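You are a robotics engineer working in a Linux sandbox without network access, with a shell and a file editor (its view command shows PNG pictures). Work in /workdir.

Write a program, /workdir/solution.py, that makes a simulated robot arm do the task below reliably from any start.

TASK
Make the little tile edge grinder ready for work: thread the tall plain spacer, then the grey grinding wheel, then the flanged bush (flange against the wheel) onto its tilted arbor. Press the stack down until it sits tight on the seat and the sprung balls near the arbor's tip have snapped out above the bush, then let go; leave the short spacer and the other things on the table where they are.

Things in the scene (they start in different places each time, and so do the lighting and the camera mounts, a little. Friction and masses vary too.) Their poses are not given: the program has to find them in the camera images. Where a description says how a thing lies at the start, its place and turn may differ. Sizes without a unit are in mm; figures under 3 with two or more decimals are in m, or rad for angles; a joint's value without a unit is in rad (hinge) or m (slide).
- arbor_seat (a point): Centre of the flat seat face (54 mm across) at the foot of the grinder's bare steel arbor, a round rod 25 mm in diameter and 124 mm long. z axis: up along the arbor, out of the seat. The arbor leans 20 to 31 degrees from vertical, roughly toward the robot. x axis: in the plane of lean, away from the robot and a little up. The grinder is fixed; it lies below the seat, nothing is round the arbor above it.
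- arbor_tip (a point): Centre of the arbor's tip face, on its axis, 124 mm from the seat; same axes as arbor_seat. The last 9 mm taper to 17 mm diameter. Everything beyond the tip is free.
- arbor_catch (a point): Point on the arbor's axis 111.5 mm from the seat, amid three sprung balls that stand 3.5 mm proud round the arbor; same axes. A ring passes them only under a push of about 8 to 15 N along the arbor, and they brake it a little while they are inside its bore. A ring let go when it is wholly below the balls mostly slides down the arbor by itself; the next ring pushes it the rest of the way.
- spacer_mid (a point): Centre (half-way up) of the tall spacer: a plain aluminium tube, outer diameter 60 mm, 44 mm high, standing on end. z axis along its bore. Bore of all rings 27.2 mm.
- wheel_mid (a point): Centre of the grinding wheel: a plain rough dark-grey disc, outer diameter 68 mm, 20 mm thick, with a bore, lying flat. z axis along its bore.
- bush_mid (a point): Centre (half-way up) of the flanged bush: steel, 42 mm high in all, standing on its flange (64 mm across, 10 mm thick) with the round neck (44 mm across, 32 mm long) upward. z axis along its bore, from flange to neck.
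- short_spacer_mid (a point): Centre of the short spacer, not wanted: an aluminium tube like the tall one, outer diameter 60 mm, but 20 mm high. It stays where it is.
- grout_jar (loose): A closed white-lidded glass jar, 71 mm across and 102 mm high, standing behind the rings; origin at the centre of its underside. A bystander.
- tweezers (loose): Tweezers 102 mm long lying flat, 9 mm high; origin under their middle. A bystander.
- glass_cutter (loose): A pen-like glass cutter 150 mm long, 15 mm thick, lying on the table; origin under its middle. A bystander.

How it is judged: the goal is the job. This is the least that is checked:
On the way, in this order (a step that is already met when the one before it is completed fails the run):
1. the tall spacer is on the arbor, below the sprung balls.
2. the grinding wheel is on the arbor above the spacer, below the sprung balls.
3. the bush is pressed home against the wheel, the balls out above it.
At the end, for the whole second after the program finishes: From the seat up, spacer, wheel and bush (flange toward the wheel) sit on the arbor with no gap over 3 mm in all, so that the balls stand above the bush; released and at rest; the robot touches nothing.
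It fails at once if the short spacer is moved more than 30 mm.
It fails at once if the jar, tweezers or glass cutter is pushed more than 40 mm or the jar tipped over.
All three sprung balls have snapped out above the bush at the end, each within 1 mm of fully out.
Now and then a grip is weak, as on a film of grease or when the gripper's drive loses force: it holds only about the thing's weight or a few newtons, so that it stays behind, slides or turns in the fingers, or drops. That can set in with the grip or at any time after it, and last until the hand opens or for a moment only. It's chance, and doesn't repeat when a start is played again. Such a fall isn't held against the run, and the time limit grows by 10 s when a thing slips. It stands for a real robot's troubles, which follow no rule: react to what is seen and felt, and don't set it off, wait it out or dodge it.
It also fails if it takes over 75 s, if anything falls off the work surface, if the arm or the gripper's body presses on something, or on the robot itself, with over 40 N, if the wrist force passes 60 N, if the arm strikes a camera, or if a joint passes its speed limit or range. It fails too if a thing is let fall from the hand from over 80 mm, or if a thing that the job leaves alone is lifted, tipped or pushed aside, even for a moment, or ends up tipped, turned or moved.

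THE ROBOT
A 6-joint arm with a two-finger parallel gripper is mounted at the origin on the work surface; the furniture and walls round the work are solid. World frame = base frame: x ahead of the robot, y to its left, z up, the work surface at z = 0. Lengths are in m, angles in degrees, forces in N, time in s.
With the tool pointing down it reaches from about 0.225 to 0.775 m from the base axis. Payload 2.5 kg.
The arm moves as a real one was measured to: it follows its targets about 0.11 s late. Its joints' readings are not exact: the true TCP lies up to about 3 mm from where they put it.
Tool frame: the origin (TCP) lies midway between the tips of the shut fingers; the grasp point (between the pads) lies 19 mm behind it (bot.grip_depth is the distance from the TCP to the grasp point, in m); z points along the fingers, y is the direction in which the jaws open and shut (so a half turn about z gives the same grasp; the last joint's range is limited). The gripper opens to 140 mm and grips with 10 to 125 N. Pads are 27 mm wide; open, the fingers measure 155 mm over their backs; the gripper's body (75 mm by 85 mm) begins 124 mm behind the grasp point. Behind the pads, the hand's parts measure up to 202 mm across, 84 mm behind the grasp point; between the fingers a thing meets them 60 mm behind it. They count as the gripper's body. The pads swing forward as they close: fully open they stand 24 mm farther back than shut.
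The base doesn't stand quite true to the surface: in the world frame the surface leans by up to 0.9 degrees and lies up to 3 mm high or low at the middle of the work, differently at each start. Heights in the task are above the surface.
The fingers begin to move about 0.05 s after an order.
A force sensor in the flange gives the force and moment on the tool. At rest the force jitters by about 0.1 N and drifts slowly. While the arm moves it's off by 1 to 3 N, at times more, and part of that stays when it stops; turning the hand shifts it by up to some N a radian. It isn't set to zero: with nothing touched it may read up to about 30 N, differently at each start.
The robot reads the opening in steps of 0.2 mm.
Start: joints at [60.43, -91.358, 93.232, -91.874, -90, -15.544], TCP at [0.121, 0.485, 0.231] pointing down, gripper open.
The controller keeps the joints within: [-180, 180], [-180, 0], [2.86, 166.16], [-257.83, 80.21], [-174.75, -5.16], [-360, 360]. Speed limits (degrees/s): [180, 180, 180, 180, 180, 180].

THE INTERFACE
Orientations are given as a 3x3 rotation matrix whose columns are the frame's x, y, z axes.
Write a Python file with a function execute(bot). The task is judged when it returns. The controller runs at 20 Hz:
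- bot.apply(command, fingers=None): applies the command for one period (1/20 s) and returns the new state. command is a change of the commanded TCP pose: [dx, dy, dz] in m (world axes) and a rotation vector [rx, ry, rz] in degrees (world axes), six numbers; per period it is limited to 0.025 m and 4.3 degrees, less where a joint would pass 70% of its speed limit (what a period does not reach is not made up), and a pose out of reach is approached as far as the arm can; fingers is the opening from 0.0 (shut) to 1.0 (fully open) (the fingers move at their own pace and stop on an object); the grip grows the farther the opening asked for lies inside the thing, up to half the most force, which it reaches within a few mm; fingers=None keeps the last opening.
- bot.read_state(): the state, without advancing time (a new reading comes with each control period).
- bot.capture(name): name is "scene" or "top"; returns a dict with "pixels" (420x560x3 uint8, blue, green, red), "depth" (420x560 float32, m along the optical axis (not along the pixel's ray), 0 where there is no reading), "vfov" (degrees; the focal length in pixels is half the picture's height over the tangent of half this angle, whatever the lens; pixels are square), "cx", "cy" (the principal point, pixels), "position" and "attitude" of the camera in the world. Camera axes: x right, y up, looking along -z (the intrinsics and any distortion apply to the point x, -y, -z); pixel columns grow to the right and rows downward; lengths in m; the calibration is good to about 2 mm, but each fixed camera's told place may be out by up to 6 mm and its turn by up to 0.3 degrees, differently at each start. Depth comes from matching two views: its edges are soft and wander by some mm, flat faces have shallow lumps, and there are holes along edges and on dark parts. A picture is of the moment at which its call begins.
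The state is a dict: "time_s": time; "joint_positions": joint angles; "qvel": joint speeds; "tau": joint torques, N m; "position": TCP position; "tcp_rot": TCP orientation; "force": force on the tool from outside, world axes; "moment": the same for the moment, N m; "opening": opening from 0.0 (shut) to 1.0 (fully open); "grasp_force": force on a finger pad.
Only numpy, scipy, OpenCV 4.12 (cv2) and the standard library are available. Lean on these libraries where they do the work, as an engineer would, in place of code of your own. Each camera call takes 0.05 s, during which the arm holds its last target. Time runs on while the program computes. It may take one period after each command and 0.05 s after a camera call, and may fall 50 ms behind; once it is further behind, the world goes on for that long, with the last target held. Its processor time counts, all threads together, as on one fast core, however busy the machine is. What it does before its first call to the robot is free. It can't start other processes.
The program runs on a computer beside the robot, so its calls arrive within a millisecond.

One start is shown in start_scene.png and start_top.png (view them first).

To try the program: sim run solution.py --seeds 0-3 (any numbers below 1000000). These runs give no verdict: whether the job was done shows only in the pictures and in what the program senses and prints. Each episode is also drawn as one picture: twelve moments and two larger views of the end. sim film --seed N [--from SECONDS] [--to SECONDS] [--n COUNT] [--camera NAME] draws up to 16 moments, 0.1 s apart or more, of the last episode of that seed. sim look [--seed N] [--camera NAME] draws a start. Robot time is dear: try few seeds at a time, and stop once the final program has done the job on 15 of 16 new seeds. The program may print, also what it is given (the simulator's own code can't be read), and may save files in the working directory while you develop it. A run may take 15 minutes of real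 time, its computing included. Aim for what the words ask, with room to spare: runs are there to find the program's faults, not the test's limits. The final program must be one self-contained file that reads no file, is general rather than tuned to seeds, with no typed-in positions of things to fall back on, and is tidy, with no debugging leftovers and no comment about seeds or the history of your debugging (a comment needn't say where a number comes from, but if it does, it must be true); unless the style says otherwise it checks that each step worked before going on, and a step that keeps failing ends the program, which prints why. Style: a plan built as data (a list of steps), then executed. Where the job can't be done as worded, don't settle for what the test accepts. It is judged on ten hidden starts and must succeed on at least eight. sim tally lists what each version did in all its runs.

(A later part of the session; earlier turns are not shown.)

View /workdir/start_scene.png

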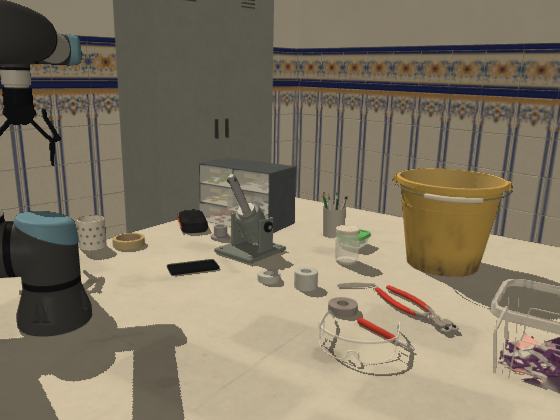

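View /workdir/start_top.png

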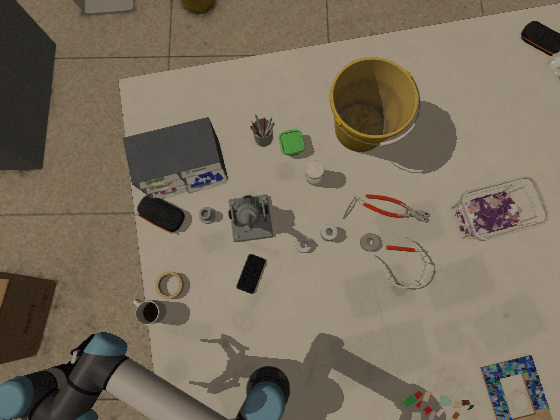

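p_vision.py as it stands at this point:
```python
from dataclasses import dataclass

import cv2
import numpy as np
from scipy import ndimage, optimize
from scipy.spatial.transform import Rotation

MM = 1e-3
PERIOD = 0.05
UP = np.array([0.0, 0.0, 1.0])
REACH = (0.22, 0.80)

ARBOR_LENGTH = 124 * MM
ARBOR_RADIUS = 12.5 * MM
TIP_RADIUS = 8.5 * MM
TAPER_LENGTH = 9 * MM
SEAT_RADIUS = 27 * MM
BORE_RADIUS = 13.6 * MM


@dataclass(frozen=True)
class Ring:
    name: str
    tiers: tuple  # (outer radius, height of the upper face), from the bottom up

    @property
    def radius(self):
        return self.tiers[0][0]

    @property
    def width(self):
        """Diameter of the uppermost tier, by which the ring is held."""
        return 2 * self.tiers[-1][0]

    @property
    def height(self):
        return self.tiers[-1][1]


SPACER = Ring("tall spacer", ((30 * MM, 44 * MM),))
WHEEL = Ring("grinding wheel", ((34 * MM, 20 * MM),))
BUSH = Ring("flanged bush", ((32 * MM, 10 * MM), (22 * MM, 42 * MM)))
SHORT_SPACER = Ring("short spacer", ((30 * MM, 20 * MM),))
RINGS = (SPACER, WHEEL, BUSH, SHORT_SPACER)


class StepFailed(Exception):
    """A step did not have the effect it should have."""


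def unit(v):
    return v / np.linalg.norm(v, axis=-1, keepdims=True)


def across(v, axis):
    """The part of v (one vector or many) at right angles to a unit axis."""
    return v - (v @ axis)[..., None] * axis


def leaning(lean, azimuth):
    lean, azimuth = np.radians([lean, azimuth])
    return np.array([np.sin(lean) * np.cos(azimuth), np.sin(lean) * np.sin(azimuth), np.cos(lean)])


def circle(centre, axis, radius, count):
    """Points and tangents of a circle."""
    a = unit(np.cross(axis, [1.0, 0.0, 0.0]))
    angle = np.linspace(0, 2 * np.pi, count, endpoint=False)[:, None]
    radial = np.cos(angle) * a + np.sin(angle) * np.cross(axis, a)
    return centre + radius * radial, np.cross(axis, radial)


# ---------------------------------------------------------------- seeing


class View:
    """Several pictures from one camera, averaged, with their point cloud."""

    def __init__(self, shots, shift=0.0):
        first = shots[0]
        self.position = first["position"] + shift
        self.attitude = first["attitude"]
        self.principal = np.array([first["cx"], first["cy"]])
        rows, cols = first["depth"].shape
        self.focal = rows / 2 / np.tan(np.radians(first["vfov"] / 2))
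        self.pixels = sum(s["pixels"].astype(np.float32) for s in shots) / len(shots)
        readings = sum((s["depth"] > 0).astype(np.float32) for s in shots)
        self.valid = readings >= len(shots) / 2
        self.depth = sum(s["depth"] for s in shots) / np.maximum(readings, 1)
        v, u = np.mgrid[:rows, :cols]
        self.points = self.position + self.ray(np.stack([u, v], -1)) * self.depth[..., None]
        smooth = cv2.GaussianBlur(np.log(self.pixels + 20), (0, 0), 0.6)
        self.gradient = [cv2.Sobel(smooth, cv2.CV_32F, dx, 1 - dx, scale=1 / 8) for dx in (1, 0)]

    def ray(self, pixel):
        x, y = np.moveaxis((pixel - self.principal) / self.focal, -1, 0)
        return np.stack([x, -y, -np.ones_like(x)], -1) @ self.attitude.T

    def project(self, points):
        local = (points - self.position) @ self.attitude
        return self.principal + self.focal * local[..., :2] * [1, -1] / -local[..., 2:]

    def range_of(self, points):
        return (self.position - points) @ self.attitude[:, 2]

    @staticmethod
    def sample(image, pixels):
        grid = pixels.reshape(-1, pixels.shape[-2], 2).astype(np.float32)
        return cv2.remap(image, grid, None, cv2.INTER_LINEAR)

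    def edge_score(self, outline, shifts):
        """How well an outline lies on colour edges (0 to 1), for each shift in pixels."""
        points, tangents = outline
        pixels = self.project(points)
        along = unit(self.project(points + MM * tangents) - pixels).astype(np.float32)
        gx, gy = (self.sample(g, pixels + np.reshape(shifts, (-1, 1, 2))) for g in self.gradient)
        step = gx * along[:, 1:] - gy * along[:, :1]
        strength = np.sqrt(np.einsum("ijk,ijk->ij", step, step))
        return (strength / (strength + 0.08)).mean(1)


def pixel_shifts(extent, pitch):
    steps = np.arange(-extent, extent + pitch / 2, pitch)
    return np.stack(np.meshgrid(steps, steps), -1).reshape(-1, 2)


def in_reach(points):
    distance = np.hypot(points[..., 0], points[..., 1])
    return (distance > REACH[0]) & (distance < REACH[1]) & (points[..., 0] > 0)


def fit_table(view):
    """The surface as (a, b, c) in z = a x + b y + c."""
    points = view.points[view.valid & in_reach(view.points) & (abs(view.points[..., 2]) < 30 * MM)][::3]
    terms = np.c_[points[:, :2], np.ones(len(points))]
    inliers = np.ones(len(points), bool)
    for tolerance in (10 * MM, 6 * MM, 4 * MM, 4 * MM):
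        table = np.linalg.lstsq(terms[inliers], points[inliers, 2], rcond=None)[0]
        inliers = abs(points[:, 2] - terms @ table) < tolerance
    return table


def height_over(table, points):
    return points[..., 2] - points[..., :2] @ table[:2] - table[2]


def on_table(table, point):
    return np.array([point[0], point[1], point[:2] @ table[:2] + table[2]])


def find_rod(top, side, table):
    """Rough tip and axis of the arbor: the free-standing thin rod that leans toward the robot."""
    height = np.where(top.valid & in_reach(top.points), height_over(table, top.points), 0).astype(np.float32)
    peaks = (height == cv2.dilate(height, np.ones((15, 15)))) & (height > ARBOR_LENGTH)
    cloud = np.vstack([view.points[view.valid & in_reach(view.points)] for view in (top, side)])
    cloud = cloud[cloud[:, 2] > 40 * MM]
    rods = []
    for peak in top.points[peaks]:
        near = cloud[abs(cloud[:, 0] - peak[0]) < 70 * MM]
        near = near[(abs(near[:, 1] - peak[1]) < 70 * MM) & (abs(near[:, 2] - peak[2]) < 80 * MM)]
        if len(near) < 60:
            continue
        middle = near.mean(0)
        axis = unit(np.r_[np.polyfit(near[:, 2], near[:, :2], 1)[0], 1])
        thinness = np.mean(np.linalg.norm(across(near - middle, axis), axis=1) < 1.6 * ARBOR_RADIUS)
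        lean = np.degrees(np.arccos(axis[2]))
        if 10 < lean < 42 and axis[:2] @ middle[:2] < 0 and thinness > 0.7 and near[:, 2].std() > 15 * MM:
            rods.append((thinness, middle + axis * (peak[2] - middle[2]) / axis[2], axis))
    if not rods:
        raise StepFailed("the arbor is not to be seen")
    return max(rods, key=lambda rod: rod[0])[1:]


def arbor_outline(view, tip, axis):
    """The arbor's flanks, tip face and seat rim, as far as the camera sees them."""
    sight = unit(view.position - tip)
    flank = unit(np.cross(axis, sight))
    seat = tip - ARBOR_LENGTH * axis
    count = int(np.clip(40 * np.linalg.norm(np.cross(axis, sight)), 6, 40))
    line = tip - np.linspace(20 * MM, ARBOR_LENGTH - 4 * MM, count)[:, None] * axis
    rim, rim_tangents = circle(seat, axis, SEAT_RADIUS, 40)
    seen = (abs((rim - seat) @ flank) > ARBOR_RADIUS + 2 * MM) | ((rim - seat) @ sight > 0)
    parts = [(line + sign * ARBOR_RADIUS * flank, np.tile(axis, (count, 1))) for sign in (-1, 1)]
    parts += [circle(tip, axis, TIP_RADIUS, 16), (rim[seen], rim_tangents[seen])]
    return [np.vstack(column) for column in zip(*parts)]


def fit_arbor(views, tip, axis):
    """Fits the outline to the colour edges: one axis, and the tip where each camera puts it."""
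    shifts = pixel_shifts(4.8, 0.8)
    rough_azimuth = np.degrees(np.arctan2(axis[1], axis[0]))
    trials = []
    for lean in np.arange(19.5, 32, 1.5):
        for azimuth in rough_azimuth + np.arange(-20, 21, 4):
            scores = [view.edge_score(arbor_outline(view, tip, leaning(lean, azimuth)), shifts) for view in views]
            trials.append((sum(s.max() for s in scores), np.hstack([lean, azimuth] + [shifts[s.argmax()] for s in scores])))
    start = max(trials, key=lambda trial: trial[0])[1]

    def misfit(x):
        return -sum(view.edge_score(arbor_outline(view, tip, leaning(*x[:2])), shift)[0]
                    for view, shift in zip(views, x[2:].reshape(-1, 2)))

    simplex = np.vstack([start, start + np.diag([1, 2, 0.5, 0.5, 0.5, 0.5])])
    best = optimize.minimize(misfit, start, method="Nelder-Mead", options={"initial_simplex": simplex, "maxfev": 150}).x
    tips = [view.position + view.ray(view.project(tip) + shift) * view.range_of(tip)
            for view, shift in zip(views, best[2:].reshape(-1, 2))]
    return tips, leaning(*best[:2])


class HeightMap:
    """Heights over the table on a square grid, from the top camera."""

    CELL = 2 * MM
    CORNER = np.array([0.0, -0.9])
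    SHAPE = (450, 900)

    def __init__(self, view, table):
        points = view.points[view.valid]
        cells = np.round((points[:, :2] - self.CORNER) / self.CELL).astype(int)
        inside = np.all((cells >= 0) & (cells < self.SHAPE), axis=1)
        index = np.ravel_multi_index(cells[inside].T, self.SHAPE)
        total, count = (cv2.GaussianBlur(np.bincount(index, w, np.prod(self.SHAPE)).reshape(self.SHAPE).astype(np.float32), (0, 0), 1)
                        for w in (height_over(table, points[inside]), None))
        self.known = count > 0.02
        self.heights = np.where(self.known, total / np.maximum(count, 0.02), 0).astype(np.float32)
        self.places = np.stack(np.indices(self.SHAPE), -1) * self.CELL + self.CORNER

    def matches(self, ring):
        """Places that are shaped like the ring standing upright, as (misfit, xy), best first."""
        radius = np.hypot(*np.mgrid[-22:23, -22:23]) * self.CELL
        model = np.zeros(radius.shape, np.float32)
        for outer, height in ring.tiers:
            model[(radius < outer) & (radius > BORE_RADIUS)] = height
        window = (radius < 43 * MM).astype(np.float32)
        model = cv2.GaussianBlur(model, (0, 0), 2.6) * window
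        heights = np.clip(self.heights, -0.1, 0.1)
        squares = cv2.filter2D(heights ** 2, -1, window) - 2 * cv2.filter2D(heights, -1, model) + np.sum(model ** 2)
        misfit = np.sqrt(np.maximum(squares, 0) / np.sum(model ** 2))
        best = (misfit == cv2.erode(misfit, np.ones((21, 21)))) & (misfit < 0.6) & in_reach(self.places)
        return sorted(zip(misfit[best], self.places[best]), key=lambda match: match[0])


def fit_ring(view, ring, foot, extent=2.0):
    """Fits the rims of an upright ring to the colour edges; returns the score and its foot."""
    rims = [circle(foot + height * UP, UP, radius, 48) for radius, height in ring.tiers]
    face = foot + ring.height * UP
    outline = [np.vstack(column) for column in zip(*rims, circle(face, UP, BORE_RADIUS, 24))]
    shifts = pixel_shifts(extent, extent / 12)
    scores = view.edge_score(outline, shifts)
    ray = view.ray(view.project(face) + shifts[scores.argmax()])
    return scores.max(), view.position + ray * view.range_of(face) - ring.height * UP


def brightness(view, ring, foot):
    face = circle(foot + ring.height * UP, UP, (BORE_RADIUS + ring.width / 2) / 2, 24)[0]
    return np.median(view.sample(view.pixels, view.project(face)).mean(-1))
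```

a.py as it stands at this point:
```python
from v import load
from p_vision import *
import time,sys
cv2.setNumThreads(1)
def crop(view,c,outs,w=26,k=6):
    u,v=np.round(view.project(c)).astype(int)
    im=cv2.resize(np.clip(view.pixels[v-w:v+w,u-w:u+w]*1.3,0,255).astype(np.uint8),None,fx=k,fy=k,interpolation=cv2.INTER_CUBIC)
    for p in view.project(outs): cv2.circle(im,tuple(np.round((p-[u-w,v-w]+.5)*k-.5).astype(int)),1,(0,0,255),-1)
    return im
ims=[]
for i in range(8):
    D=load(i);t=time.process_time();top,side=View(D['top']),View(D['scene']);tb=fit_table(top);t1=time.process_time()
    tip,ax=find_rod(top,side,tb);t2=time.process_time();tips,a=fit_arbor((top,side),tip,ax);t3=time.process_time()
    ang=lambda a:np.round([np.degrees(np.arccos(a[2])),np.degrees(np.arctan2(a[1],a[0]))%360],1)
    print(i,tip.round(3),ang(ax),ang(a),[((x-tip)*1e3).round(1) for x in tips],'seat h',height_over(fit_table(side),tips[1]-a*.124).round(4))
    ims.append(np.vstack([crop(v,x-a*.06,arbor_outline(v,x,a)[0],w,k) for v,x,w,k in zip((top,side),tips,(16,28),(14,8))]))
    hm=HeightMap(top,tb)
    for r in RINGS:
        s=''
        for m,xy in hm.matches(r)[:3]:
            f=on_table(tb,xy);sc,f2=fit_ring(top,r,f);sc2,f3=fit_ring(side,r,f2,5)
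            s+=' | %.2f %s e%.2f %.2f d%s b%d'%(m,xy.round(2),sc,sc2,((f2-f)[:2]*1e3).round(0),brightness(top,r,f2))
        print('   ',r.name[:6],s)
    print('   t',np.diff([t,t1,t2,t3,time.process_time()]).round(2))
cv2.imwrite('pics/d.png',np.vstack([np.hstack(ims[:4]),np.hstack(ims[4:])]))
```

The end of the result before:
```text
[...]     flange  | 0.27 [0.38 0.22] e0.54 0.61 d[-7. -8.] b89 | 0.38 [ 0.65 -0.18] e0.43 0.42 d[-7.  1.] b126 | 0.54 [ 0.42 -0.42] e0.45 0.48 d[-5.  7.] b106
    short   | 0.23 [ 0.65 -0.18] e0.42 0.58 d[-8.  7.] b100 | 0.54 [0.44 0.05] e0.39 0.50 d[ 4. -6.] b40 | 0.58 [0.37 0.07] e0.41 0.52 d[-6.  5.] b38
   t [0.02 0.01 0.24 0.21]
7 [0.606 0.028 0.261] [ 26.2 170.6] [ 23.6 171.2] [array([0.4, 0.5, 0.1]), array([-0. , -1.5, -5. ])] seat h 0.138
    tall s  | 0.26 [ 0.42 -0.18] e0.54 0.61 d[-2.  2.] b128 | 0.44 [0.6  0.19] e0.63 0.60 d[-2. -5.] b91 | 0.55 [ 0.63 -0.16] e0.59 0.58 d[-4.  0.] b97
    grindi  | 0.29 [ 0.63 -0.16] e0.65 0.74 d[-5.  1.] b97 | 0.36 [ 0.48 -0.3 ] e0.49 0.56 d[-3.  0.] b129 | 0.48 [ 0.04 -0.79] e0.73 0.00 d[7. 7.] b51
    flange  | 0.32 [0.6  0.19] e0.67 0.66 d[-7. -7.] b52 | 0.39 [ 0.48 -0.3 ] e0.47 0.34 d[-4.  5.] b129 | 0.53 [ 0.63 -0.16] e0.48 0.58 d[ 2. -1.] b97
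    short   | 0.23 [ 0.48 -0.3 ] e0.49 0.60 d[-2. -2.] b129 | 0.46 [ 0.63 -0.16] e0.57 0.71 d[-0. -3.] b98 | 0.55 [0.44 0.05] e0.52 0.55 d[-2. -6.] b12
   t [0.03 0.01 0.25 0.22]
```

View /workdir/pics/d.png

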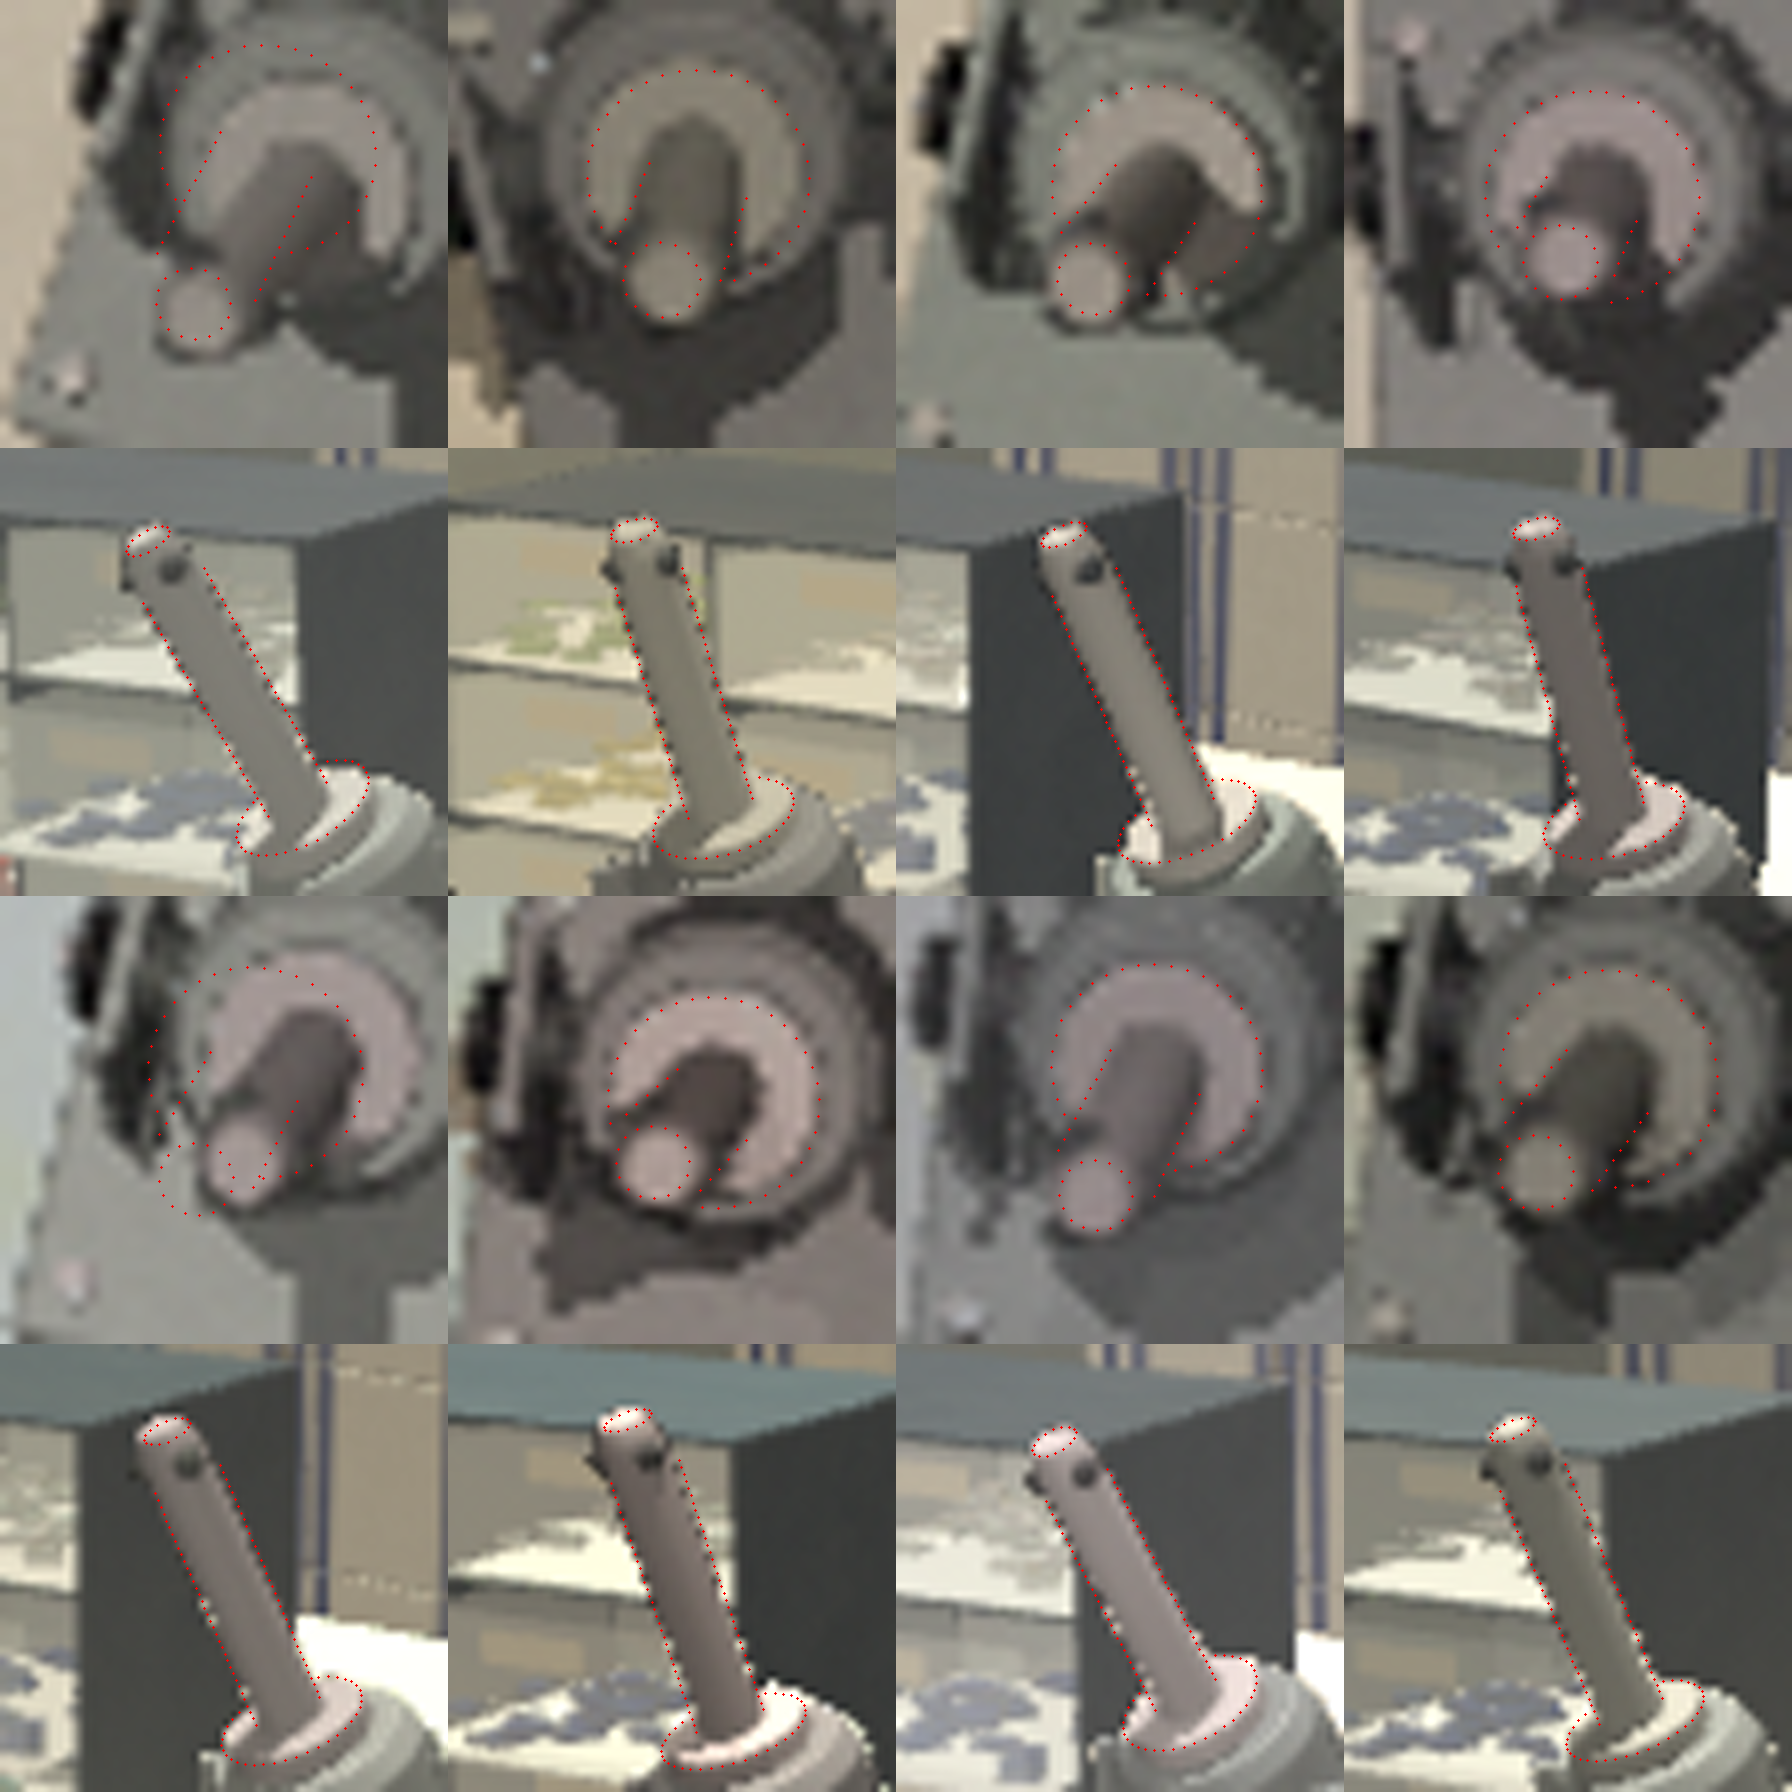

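```bash
cd /workdir; cat > ed.py <<'E'
import re
def sub(path,old,new):
    s=open(path).read(); assert s.count(old)==1,(s.count(old),old); open(path,'w').write(s.replace(old,new))
def between(path,a,b,new):
    s=open(path).read(); i=s.index(a); j=s.index(b,i) if b else len(s); open(path,'w').write(s[:i]+new+s[j:])
E
python3 - <<'E'
from ed import *
p='p_vision.py'
between(p,'def circle(','# ------','''def circle(centre, axis, radius, count):
    """Points, tangents and outward directions of a circle."""
    a = unit(np.cross(axis, [1.0, 0.0, 0.0]))
    b = np.cross(axis, a)
    angle = np.linspace(0, 2 * np.pi, count, endpoint=False)[:, None]
    outward = np.cos(angle) * a + np.sin(angle) * b
    return centre + radius * outward, np.cos(angle) * b - np.sin(angle) * a, outward


''')
between(p,'    def edge_score','def pixel_shifts','''    def edge_score(self, outline, shifts):
        """How well an outline lies on colour edges (at most 1), for each shift in pixels.

        An outline is points, tangents and directions to the brighter side (zero if unknown).
        """
        points, tangents, brighter = outline
        pixels = self.project(points)
        normals = (unit(self.project(points + MM * tangents) - pixels)[:, ::-1] * [1, -1]).astype(np.float32)
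        sign = np.sign(np.sum((self.project(points + MM * brighter) - pixels) * normals, 1)).astype(np.float32)
        gx, gy = (self.sample(g, pixels + np.reshape(shifts, (-1, 1, 2))) for g in self.gradient)
        step = gx * normals[:, 0] + gy * normals[:, 1]
        step = np.where(brighter.any(1), sign * step, abs(step) / 2)
        return (step / (abs(step) + 0.05)).mean(1)


''')
sub(p,'np.log(self.pixels + 20)','np.log(self.grey + 20)')
sub(p,'''        readings = sum(''','''        self.grey = self.pixels @ np.float32([0.2, 0.3, 0.5])
        readings = sum(''')
between(p,'    rim, rim_tangents = circle(seat','def fit_arbor','''    parts = [(line + sign * ARBOR_RADIUS * flank, np.tile(axis, (count, 1)), 0 * line) for sign in (-1, 1)]
    points, tangents, outward = circle(tip, axis, TIP_RADIUS, 20)
    parts.append((points, tangents, -outward))
    points, tangents, outward = circle(seat, axis, SEAT_RADIUS, 40)
    seen = (abs(outward @ flank) * SEAT_RADIUS > ARBOR_RADIUS + 2 * MM) | (outward @ sight > 0)
    parts.append((points[seen], tangents[seen], -outward[seen]))
    points, tangents, outward = circle(seat, axis, ARBOR_RADIUS, 24)
    seen = outward @ sight > 0
    parts.append((points[seen], tangents[seen], outward[seen]))
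    return [np.vstack(column) for column in zip(*parts)]


''')
between(p,'def fit_ring',None,'''def ring_outline(view, ring, foot, axis=UP):
    """The edges of a ring that face the camera; its upper faces are brighter than its walls."""
    sight = unit(view.position - foot)
    flank = unit(np.cross(axis, sight))
    points, tangents, outward = circle(foot + ring.height * axis, axis, BORE_RADIUS, 24)
    parts = [(points, tangents, outward * (outward @ sight < 0)[:, None])]
    floor = 0.0
    for radius, height in ring.tiers:
        points, tangents, outward = circle(foot + height * axis, axis, radius, 48)
        near = outward @ sight > 0
        seen = near | (height == ring.height) | (abs(outward @ flank) * radius > ring.width / 2)
        parts.append((points[seen], tangents[seen], (-outward * near[:, None])[seen]))
        parts.append((points[near] - (height - floor) * axis, tangents[near], outward[near]))
        levels = np.arange(floor, height, 3 * MM / max(np.linalg.norm(np.cross(axis, sight)), 0.1))[1:, None]
        for side in (-flank, flank):
            parts.append((foot + levels * axis + radius * side, 0 * levels + axis, 0 * levels + side))
        floor = height
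    return [np.vstack(column) for column in zip(*parts)]


def fit_ring(view, ring, foot, extent):
    """Fits an upright ring to the colour edges within some pixels; returns the score and its foot."""
    outline = ring_outline(view, ring, foot)
    shift = 0
    for shifts in (pixel_shifts(extent, 0.5), pixel_shifts(0.4, 0.1)):
        scores = view.edge_score(outline, shift + shifts)
        shift = shift + shifts[scores.argmax()]
    return scores.max(), view.position + view.ray(view.project(foot) + shift) * view.range_of(foot)


def brightness(view, ring, foot):
    face = circle(foot + ring.height * UP, UP, (BORE_RADIUS + ring.width / 2) / 2, 24)[0]
    return np.median(view.sample(view.grey, view.project(face)))
''')
sub('a.py','fit_ring(top,r,f);sc2,f3=fit_ring(side,r,f2,5)','''fit_ring(top,r,f,3);sc2,f3=fit_ring(side,r,f2,5);L.append((sc+sc2-m/2,f2,f3))''')
sub('a.py',"s=''","s='';L=[]")
sub('a.py',"[:3]:","[:2]:")
sub('a.py',"        print('   ',r.name[:6],s)","""        print('   ',r.name[:6],s);_,f2,f3=max(L,key=lambda x:x[0])
        R.append(np.vstack([crop(v,f+UP*r.height/2,ring_outline(v,r,f)[0],w,k) for v,f,w,k in((top,f2,14,15),(side,f3,21,10))]))""")
sub('a.py','ims=[]','ims=[];R=[]')
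open('a.py','a').write("cv2.imwrite('pics/r.png',np.hstack([np.vstack(R[4*i:4*i+4]) for i in range(8)]))\n")
sub('a.py',"np.vstack([np.hstack(ims[:4]),np.hstack(ims[4:])])","cv2.resize(np.hstack(ims),None,fx=.5,fy=.5,interpolation=cv2.INTER_AREA)")
E
OMP_NUM_THREADS=1 python3 a.py
```

View /workdir/pics/d.png

View /workdir/pics/r.png

```text
0 [0.593 0.036 0.257] [ 27.3 164.8] [ 27.2 165.4] [array([ 0.3, -1.5,  0.1]), array([ 2.1, -1.8,  0.4])] seat h 0.1387
    tall s  | 0.22 [ 0.47 -0.17] e0.42 0.53 d[-3.  2.] b152 | 0.41 [0.6  0.18] e0.35 0.47 d[3. 6.] b134
    grindi  | 0.29 [ 0.49 -0.08] e0.21 0.41 d[3. 1.] b152 | 0.33 [ 0.6  -0.25] e0.38 0.63 d[-1. -2.] b92
    flange  | 0.23 [0.6  0.18] e0.37 0.56 d[-3. -1.] b126 | 0.43 [ 0.49 -0.08] e0.15 0.15 d[-10.  -4.] b146
    short   | 0.25 [ 0.49 -0.08] e0.26 0.46 d[-2. -0.] b154 | 0.49 [ 0.6  -0.25] e0.32 0.61 d[-3. -1.] b94
   t [0.07 0.01 0.27 0.23]
1 [0.563 0.125 0.255] [ 23.  196.1] [ 22.9 199.9] [array([-7.5, -1.8, -1.1]), array([ 2. , -2. , -0.4])] seat h 0.1399
    tall s  | 0.27 [ 0.64 -0.12] e0.48 0.59 d[-2.  2.] b129 | 0.45 [0.49 0.32] e0.38 0.46 d[9. 5.] b131
    grindi  | 0.26 [ 0.47 -0.1 ] e0.28 0.63 d[ 3. -2.] b89 | 0.39 [ 0.46 -0.26] e0.29 0.45 d[ 1. -1.] b132
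    flange  | 0.24 [0.49 0.32] e0.40 0.52 d[ 1. -2.] b105 | 0.41 [ 0.46 -0.26] e0.18 0.19 d[-8. 13.] b121
    short   | 0.28 [ 0.46 -0.26] e0.33 0.57 d[-1.  3.] b131 | 0.30 [ 0.47 -0.1 ] e0.23 0.62 d[ 5. -3.] b89
   t [0.05 0.01 0.26 0.22]
2 [ 0.655 -0.018  0.254] [ 28.3 176.2] [ 24.5 165. ] [array([ 4.1, -0.9,  0.8]), array([-2. ,  1. , -2.5])] seat h 0.1345
    tall s  | 0.32 [ 0.47 -0.13] e0.37 0.52 d[-2. -0.] b138 | 0.40 [0.6  0.25] e0.38 0.44 d[ 9. -3.] b137
    grindi  | 0.21 [ 0.4  -0.37] e0.33 0.58 d[-1. -3.] b105 | 0.33 [ 0.65 -0.2 ] e0.36 0.56 d[ 2. -3.] b133
    flange  | 0.29 [0.6  0.25] e0.39 0.43 d[ 2. -9.] b118 | 0.40 [ 0.65 -0.2 ] e0.21 0.17 d[-12.   5.] b133
    short   | 0.26 [ 0.65 -0.2 ] e0.38 0.60 d[-2. -3.] b134 | 0.46 [ 0.4  -0.37] e0.23 0.52 d[-1.  2.] b105
   t [0.03 0.01 0.26 0.21]
3 [0.642 0.039 0.259] [ 21.8 178.5] [ 22.9 183.9] [array([ 0.4, -8.1,  0. ]), array([-0.4, -1. , -4.3])] seat h 0.1388
    tall s  | 0.39 [ 0.64 -0.26] e0.47 0.65 d[-4.  2.] b143 | 0.39 [ 0.45 -0.06] e0.17 0.45 d[-0. -2.] b112
    grindi  | 0.25 [0.56 0.2 ] e0.45 0.67 d[1. 3.] b101 | 0.30 [ 0.4  -0.26] e0.24 0.47 d[ 1. -5.] b151
    flange  | 0.26 [ 0.45 -0.06] e0.17 0.65 d[ 3. -2.] b127 | 0.36 [ 0.4  -0.26] e0.15 0.17 d[-7.  7.] b149
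    short   | 0.32 [ 0.4  -0.26] e0.27 0.62 d[-1. -1.] b151 | 0.36 [0.56 0.2 ] e0.33 0.69 d[0. 0.] b101
   t [0.03 0.01 0.26 0.21]
4 [ 0.643 -0.023  0.244] [ 24.3 164.7] [ 25.4 169.5] [array([-5.8, -4.7, -1. ]), array([-0.8,  3.4,  6.6])] seat h 0.1361
    tall s  | 0.21 [ 0.55 -0.26] e0.44 0.59 d[-3.  2.] b143 | 0.45 [0.46 0.25] e0.35 0.47 d[1. 8.] b138
    grindi  | 0.25 [ 0.51 -0.13] e0.27 0.64 d[2. 2.] b119 | 0.37 [ 0.42 -0.08] e0.11 0.47 d[ 3. -6.] b143
    flange  | 0.24 [0.46 0.25] e0.38 0.60 d[-1. -2.] b132 | 0.37 [ 0.42 -0.08] e0.08 0.16 d[ 4. -4.] b143
    short   | 0.23 [ 0.42 -0.08] e0.11 0.56 d[ 5. -5.] b143 | 0.42 [ 0.51 -0.13] e0.17 0.61 d[ 5. -1.] b119
   t [0.04 0.01 0.26 0.22]
5 [0.589 0.019 0.252] [ 24.4 175.8] [ 21.  179.9] [array([-3.5, -7.4, -0.8]), array([ 2.2, -0.9,  3.9])] seat h 0.1426
    tall s  | 0.35 [0.58 0.23] e0.49 0.66 d[-2. -6.] b140 | 0.42 [ 0.47 -0.27] e0.31 0.41 d[ 7. -8.] b132
    grindi  | 0.23 [ 0.48 -0.16] e0.21 0.48 d[ 3. -0.] b139 | 0.29 [ 0.67 -0.21] e0.45 0.68 d[ 0. -0.] b108
    flange  | 0.25 [ 0.47 -0.27] e0.33 0.67 d[2. 1.] b131 | 0.37 [ 0.67 -0.21] e0.23 0.35 d[2. 1.] b108
    short   | 0.27 [ 0.67 -0.21] e0.34 0.69 d[-3.  2.] b109 | 0.35 [ 0.47 -0.16] e0.22 0.60 d[2. 3.] b140
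   t [0.03 0.01 0.26 0.22]
6 [0.654 0.038 0.252] [ 29.5 176.4] [ 29.1 176.6] [array([-3.8, -7. , -0.7]), array([-1.9,  1.7, -0.2])] seat h 0.1375
    tall s  | 0.30 [ 0.57 -0.04] e0.39 0.64 d[-1.  2.] b126 | 0.45 [ 0.42 -0.42] e0.36 0.31 d[-2.  2.] b113
    grindi  | 0.30 [ 0.65 -0.18] e0.28 0.45 d[ 4. -2.] b126 | 0.41 [ 0.42 -0.42] e0.35 0.55 d[ 0. -5.] b114
    flange  | 0.27 [0.38 0.22] e0.33 0.60 d[-1. -4.] b120 | 0.38 [ 0.65 -0.18] e0.17 0.17 d[-13.   4.] b119
    short   | 0.23 [ 0.65 -0.18] e0.31 0.55 d[-1. -1.] b126 | 0.54 [0.44 0.05] e0.17 0.43 d[ 3. -0.] b40
   t [0.02 0.01 0.27 0.22]
7 [0.606 0.028 0.261] [ 26.2 170.6] [ 23.7 179.7] [array([-0.8, -4.5, -0.1]), array([ 1. , -2.4, -4.7])] seat h 0.1383
    tall s  | 0.26 [ 0.42 -0.18] e0.32 0.64 d[3. 1.] b128 | 0.44 [0.6  0.19] e0.37 0.50 d[7. 4.] b124
    grindi  | 0.29 [ 0.63 -0.16] e0.43 0.66 d[ 0. -1.] b100 | 0.36 [ 0.48 -0.3 ] e0.29 0.48 d[-1. -5.] b128
    flange  | 0.32 [0.6  0.19] e0.40 0.62 d[-0. -2.] b108 | 0.39 [ 0.48 -0.3 ] e0.19 0.19 d[-9. 10.] b125
    short   | 0.23 [ 0.48 -0.3 ] e0.33 0.60 d[-3. -1.] b129 | 0.46 [ 0.63 -0.16] e0.27 0.64 d[-3.  1.] b99
   t [0.03 0.01 0.27 0.22]
```

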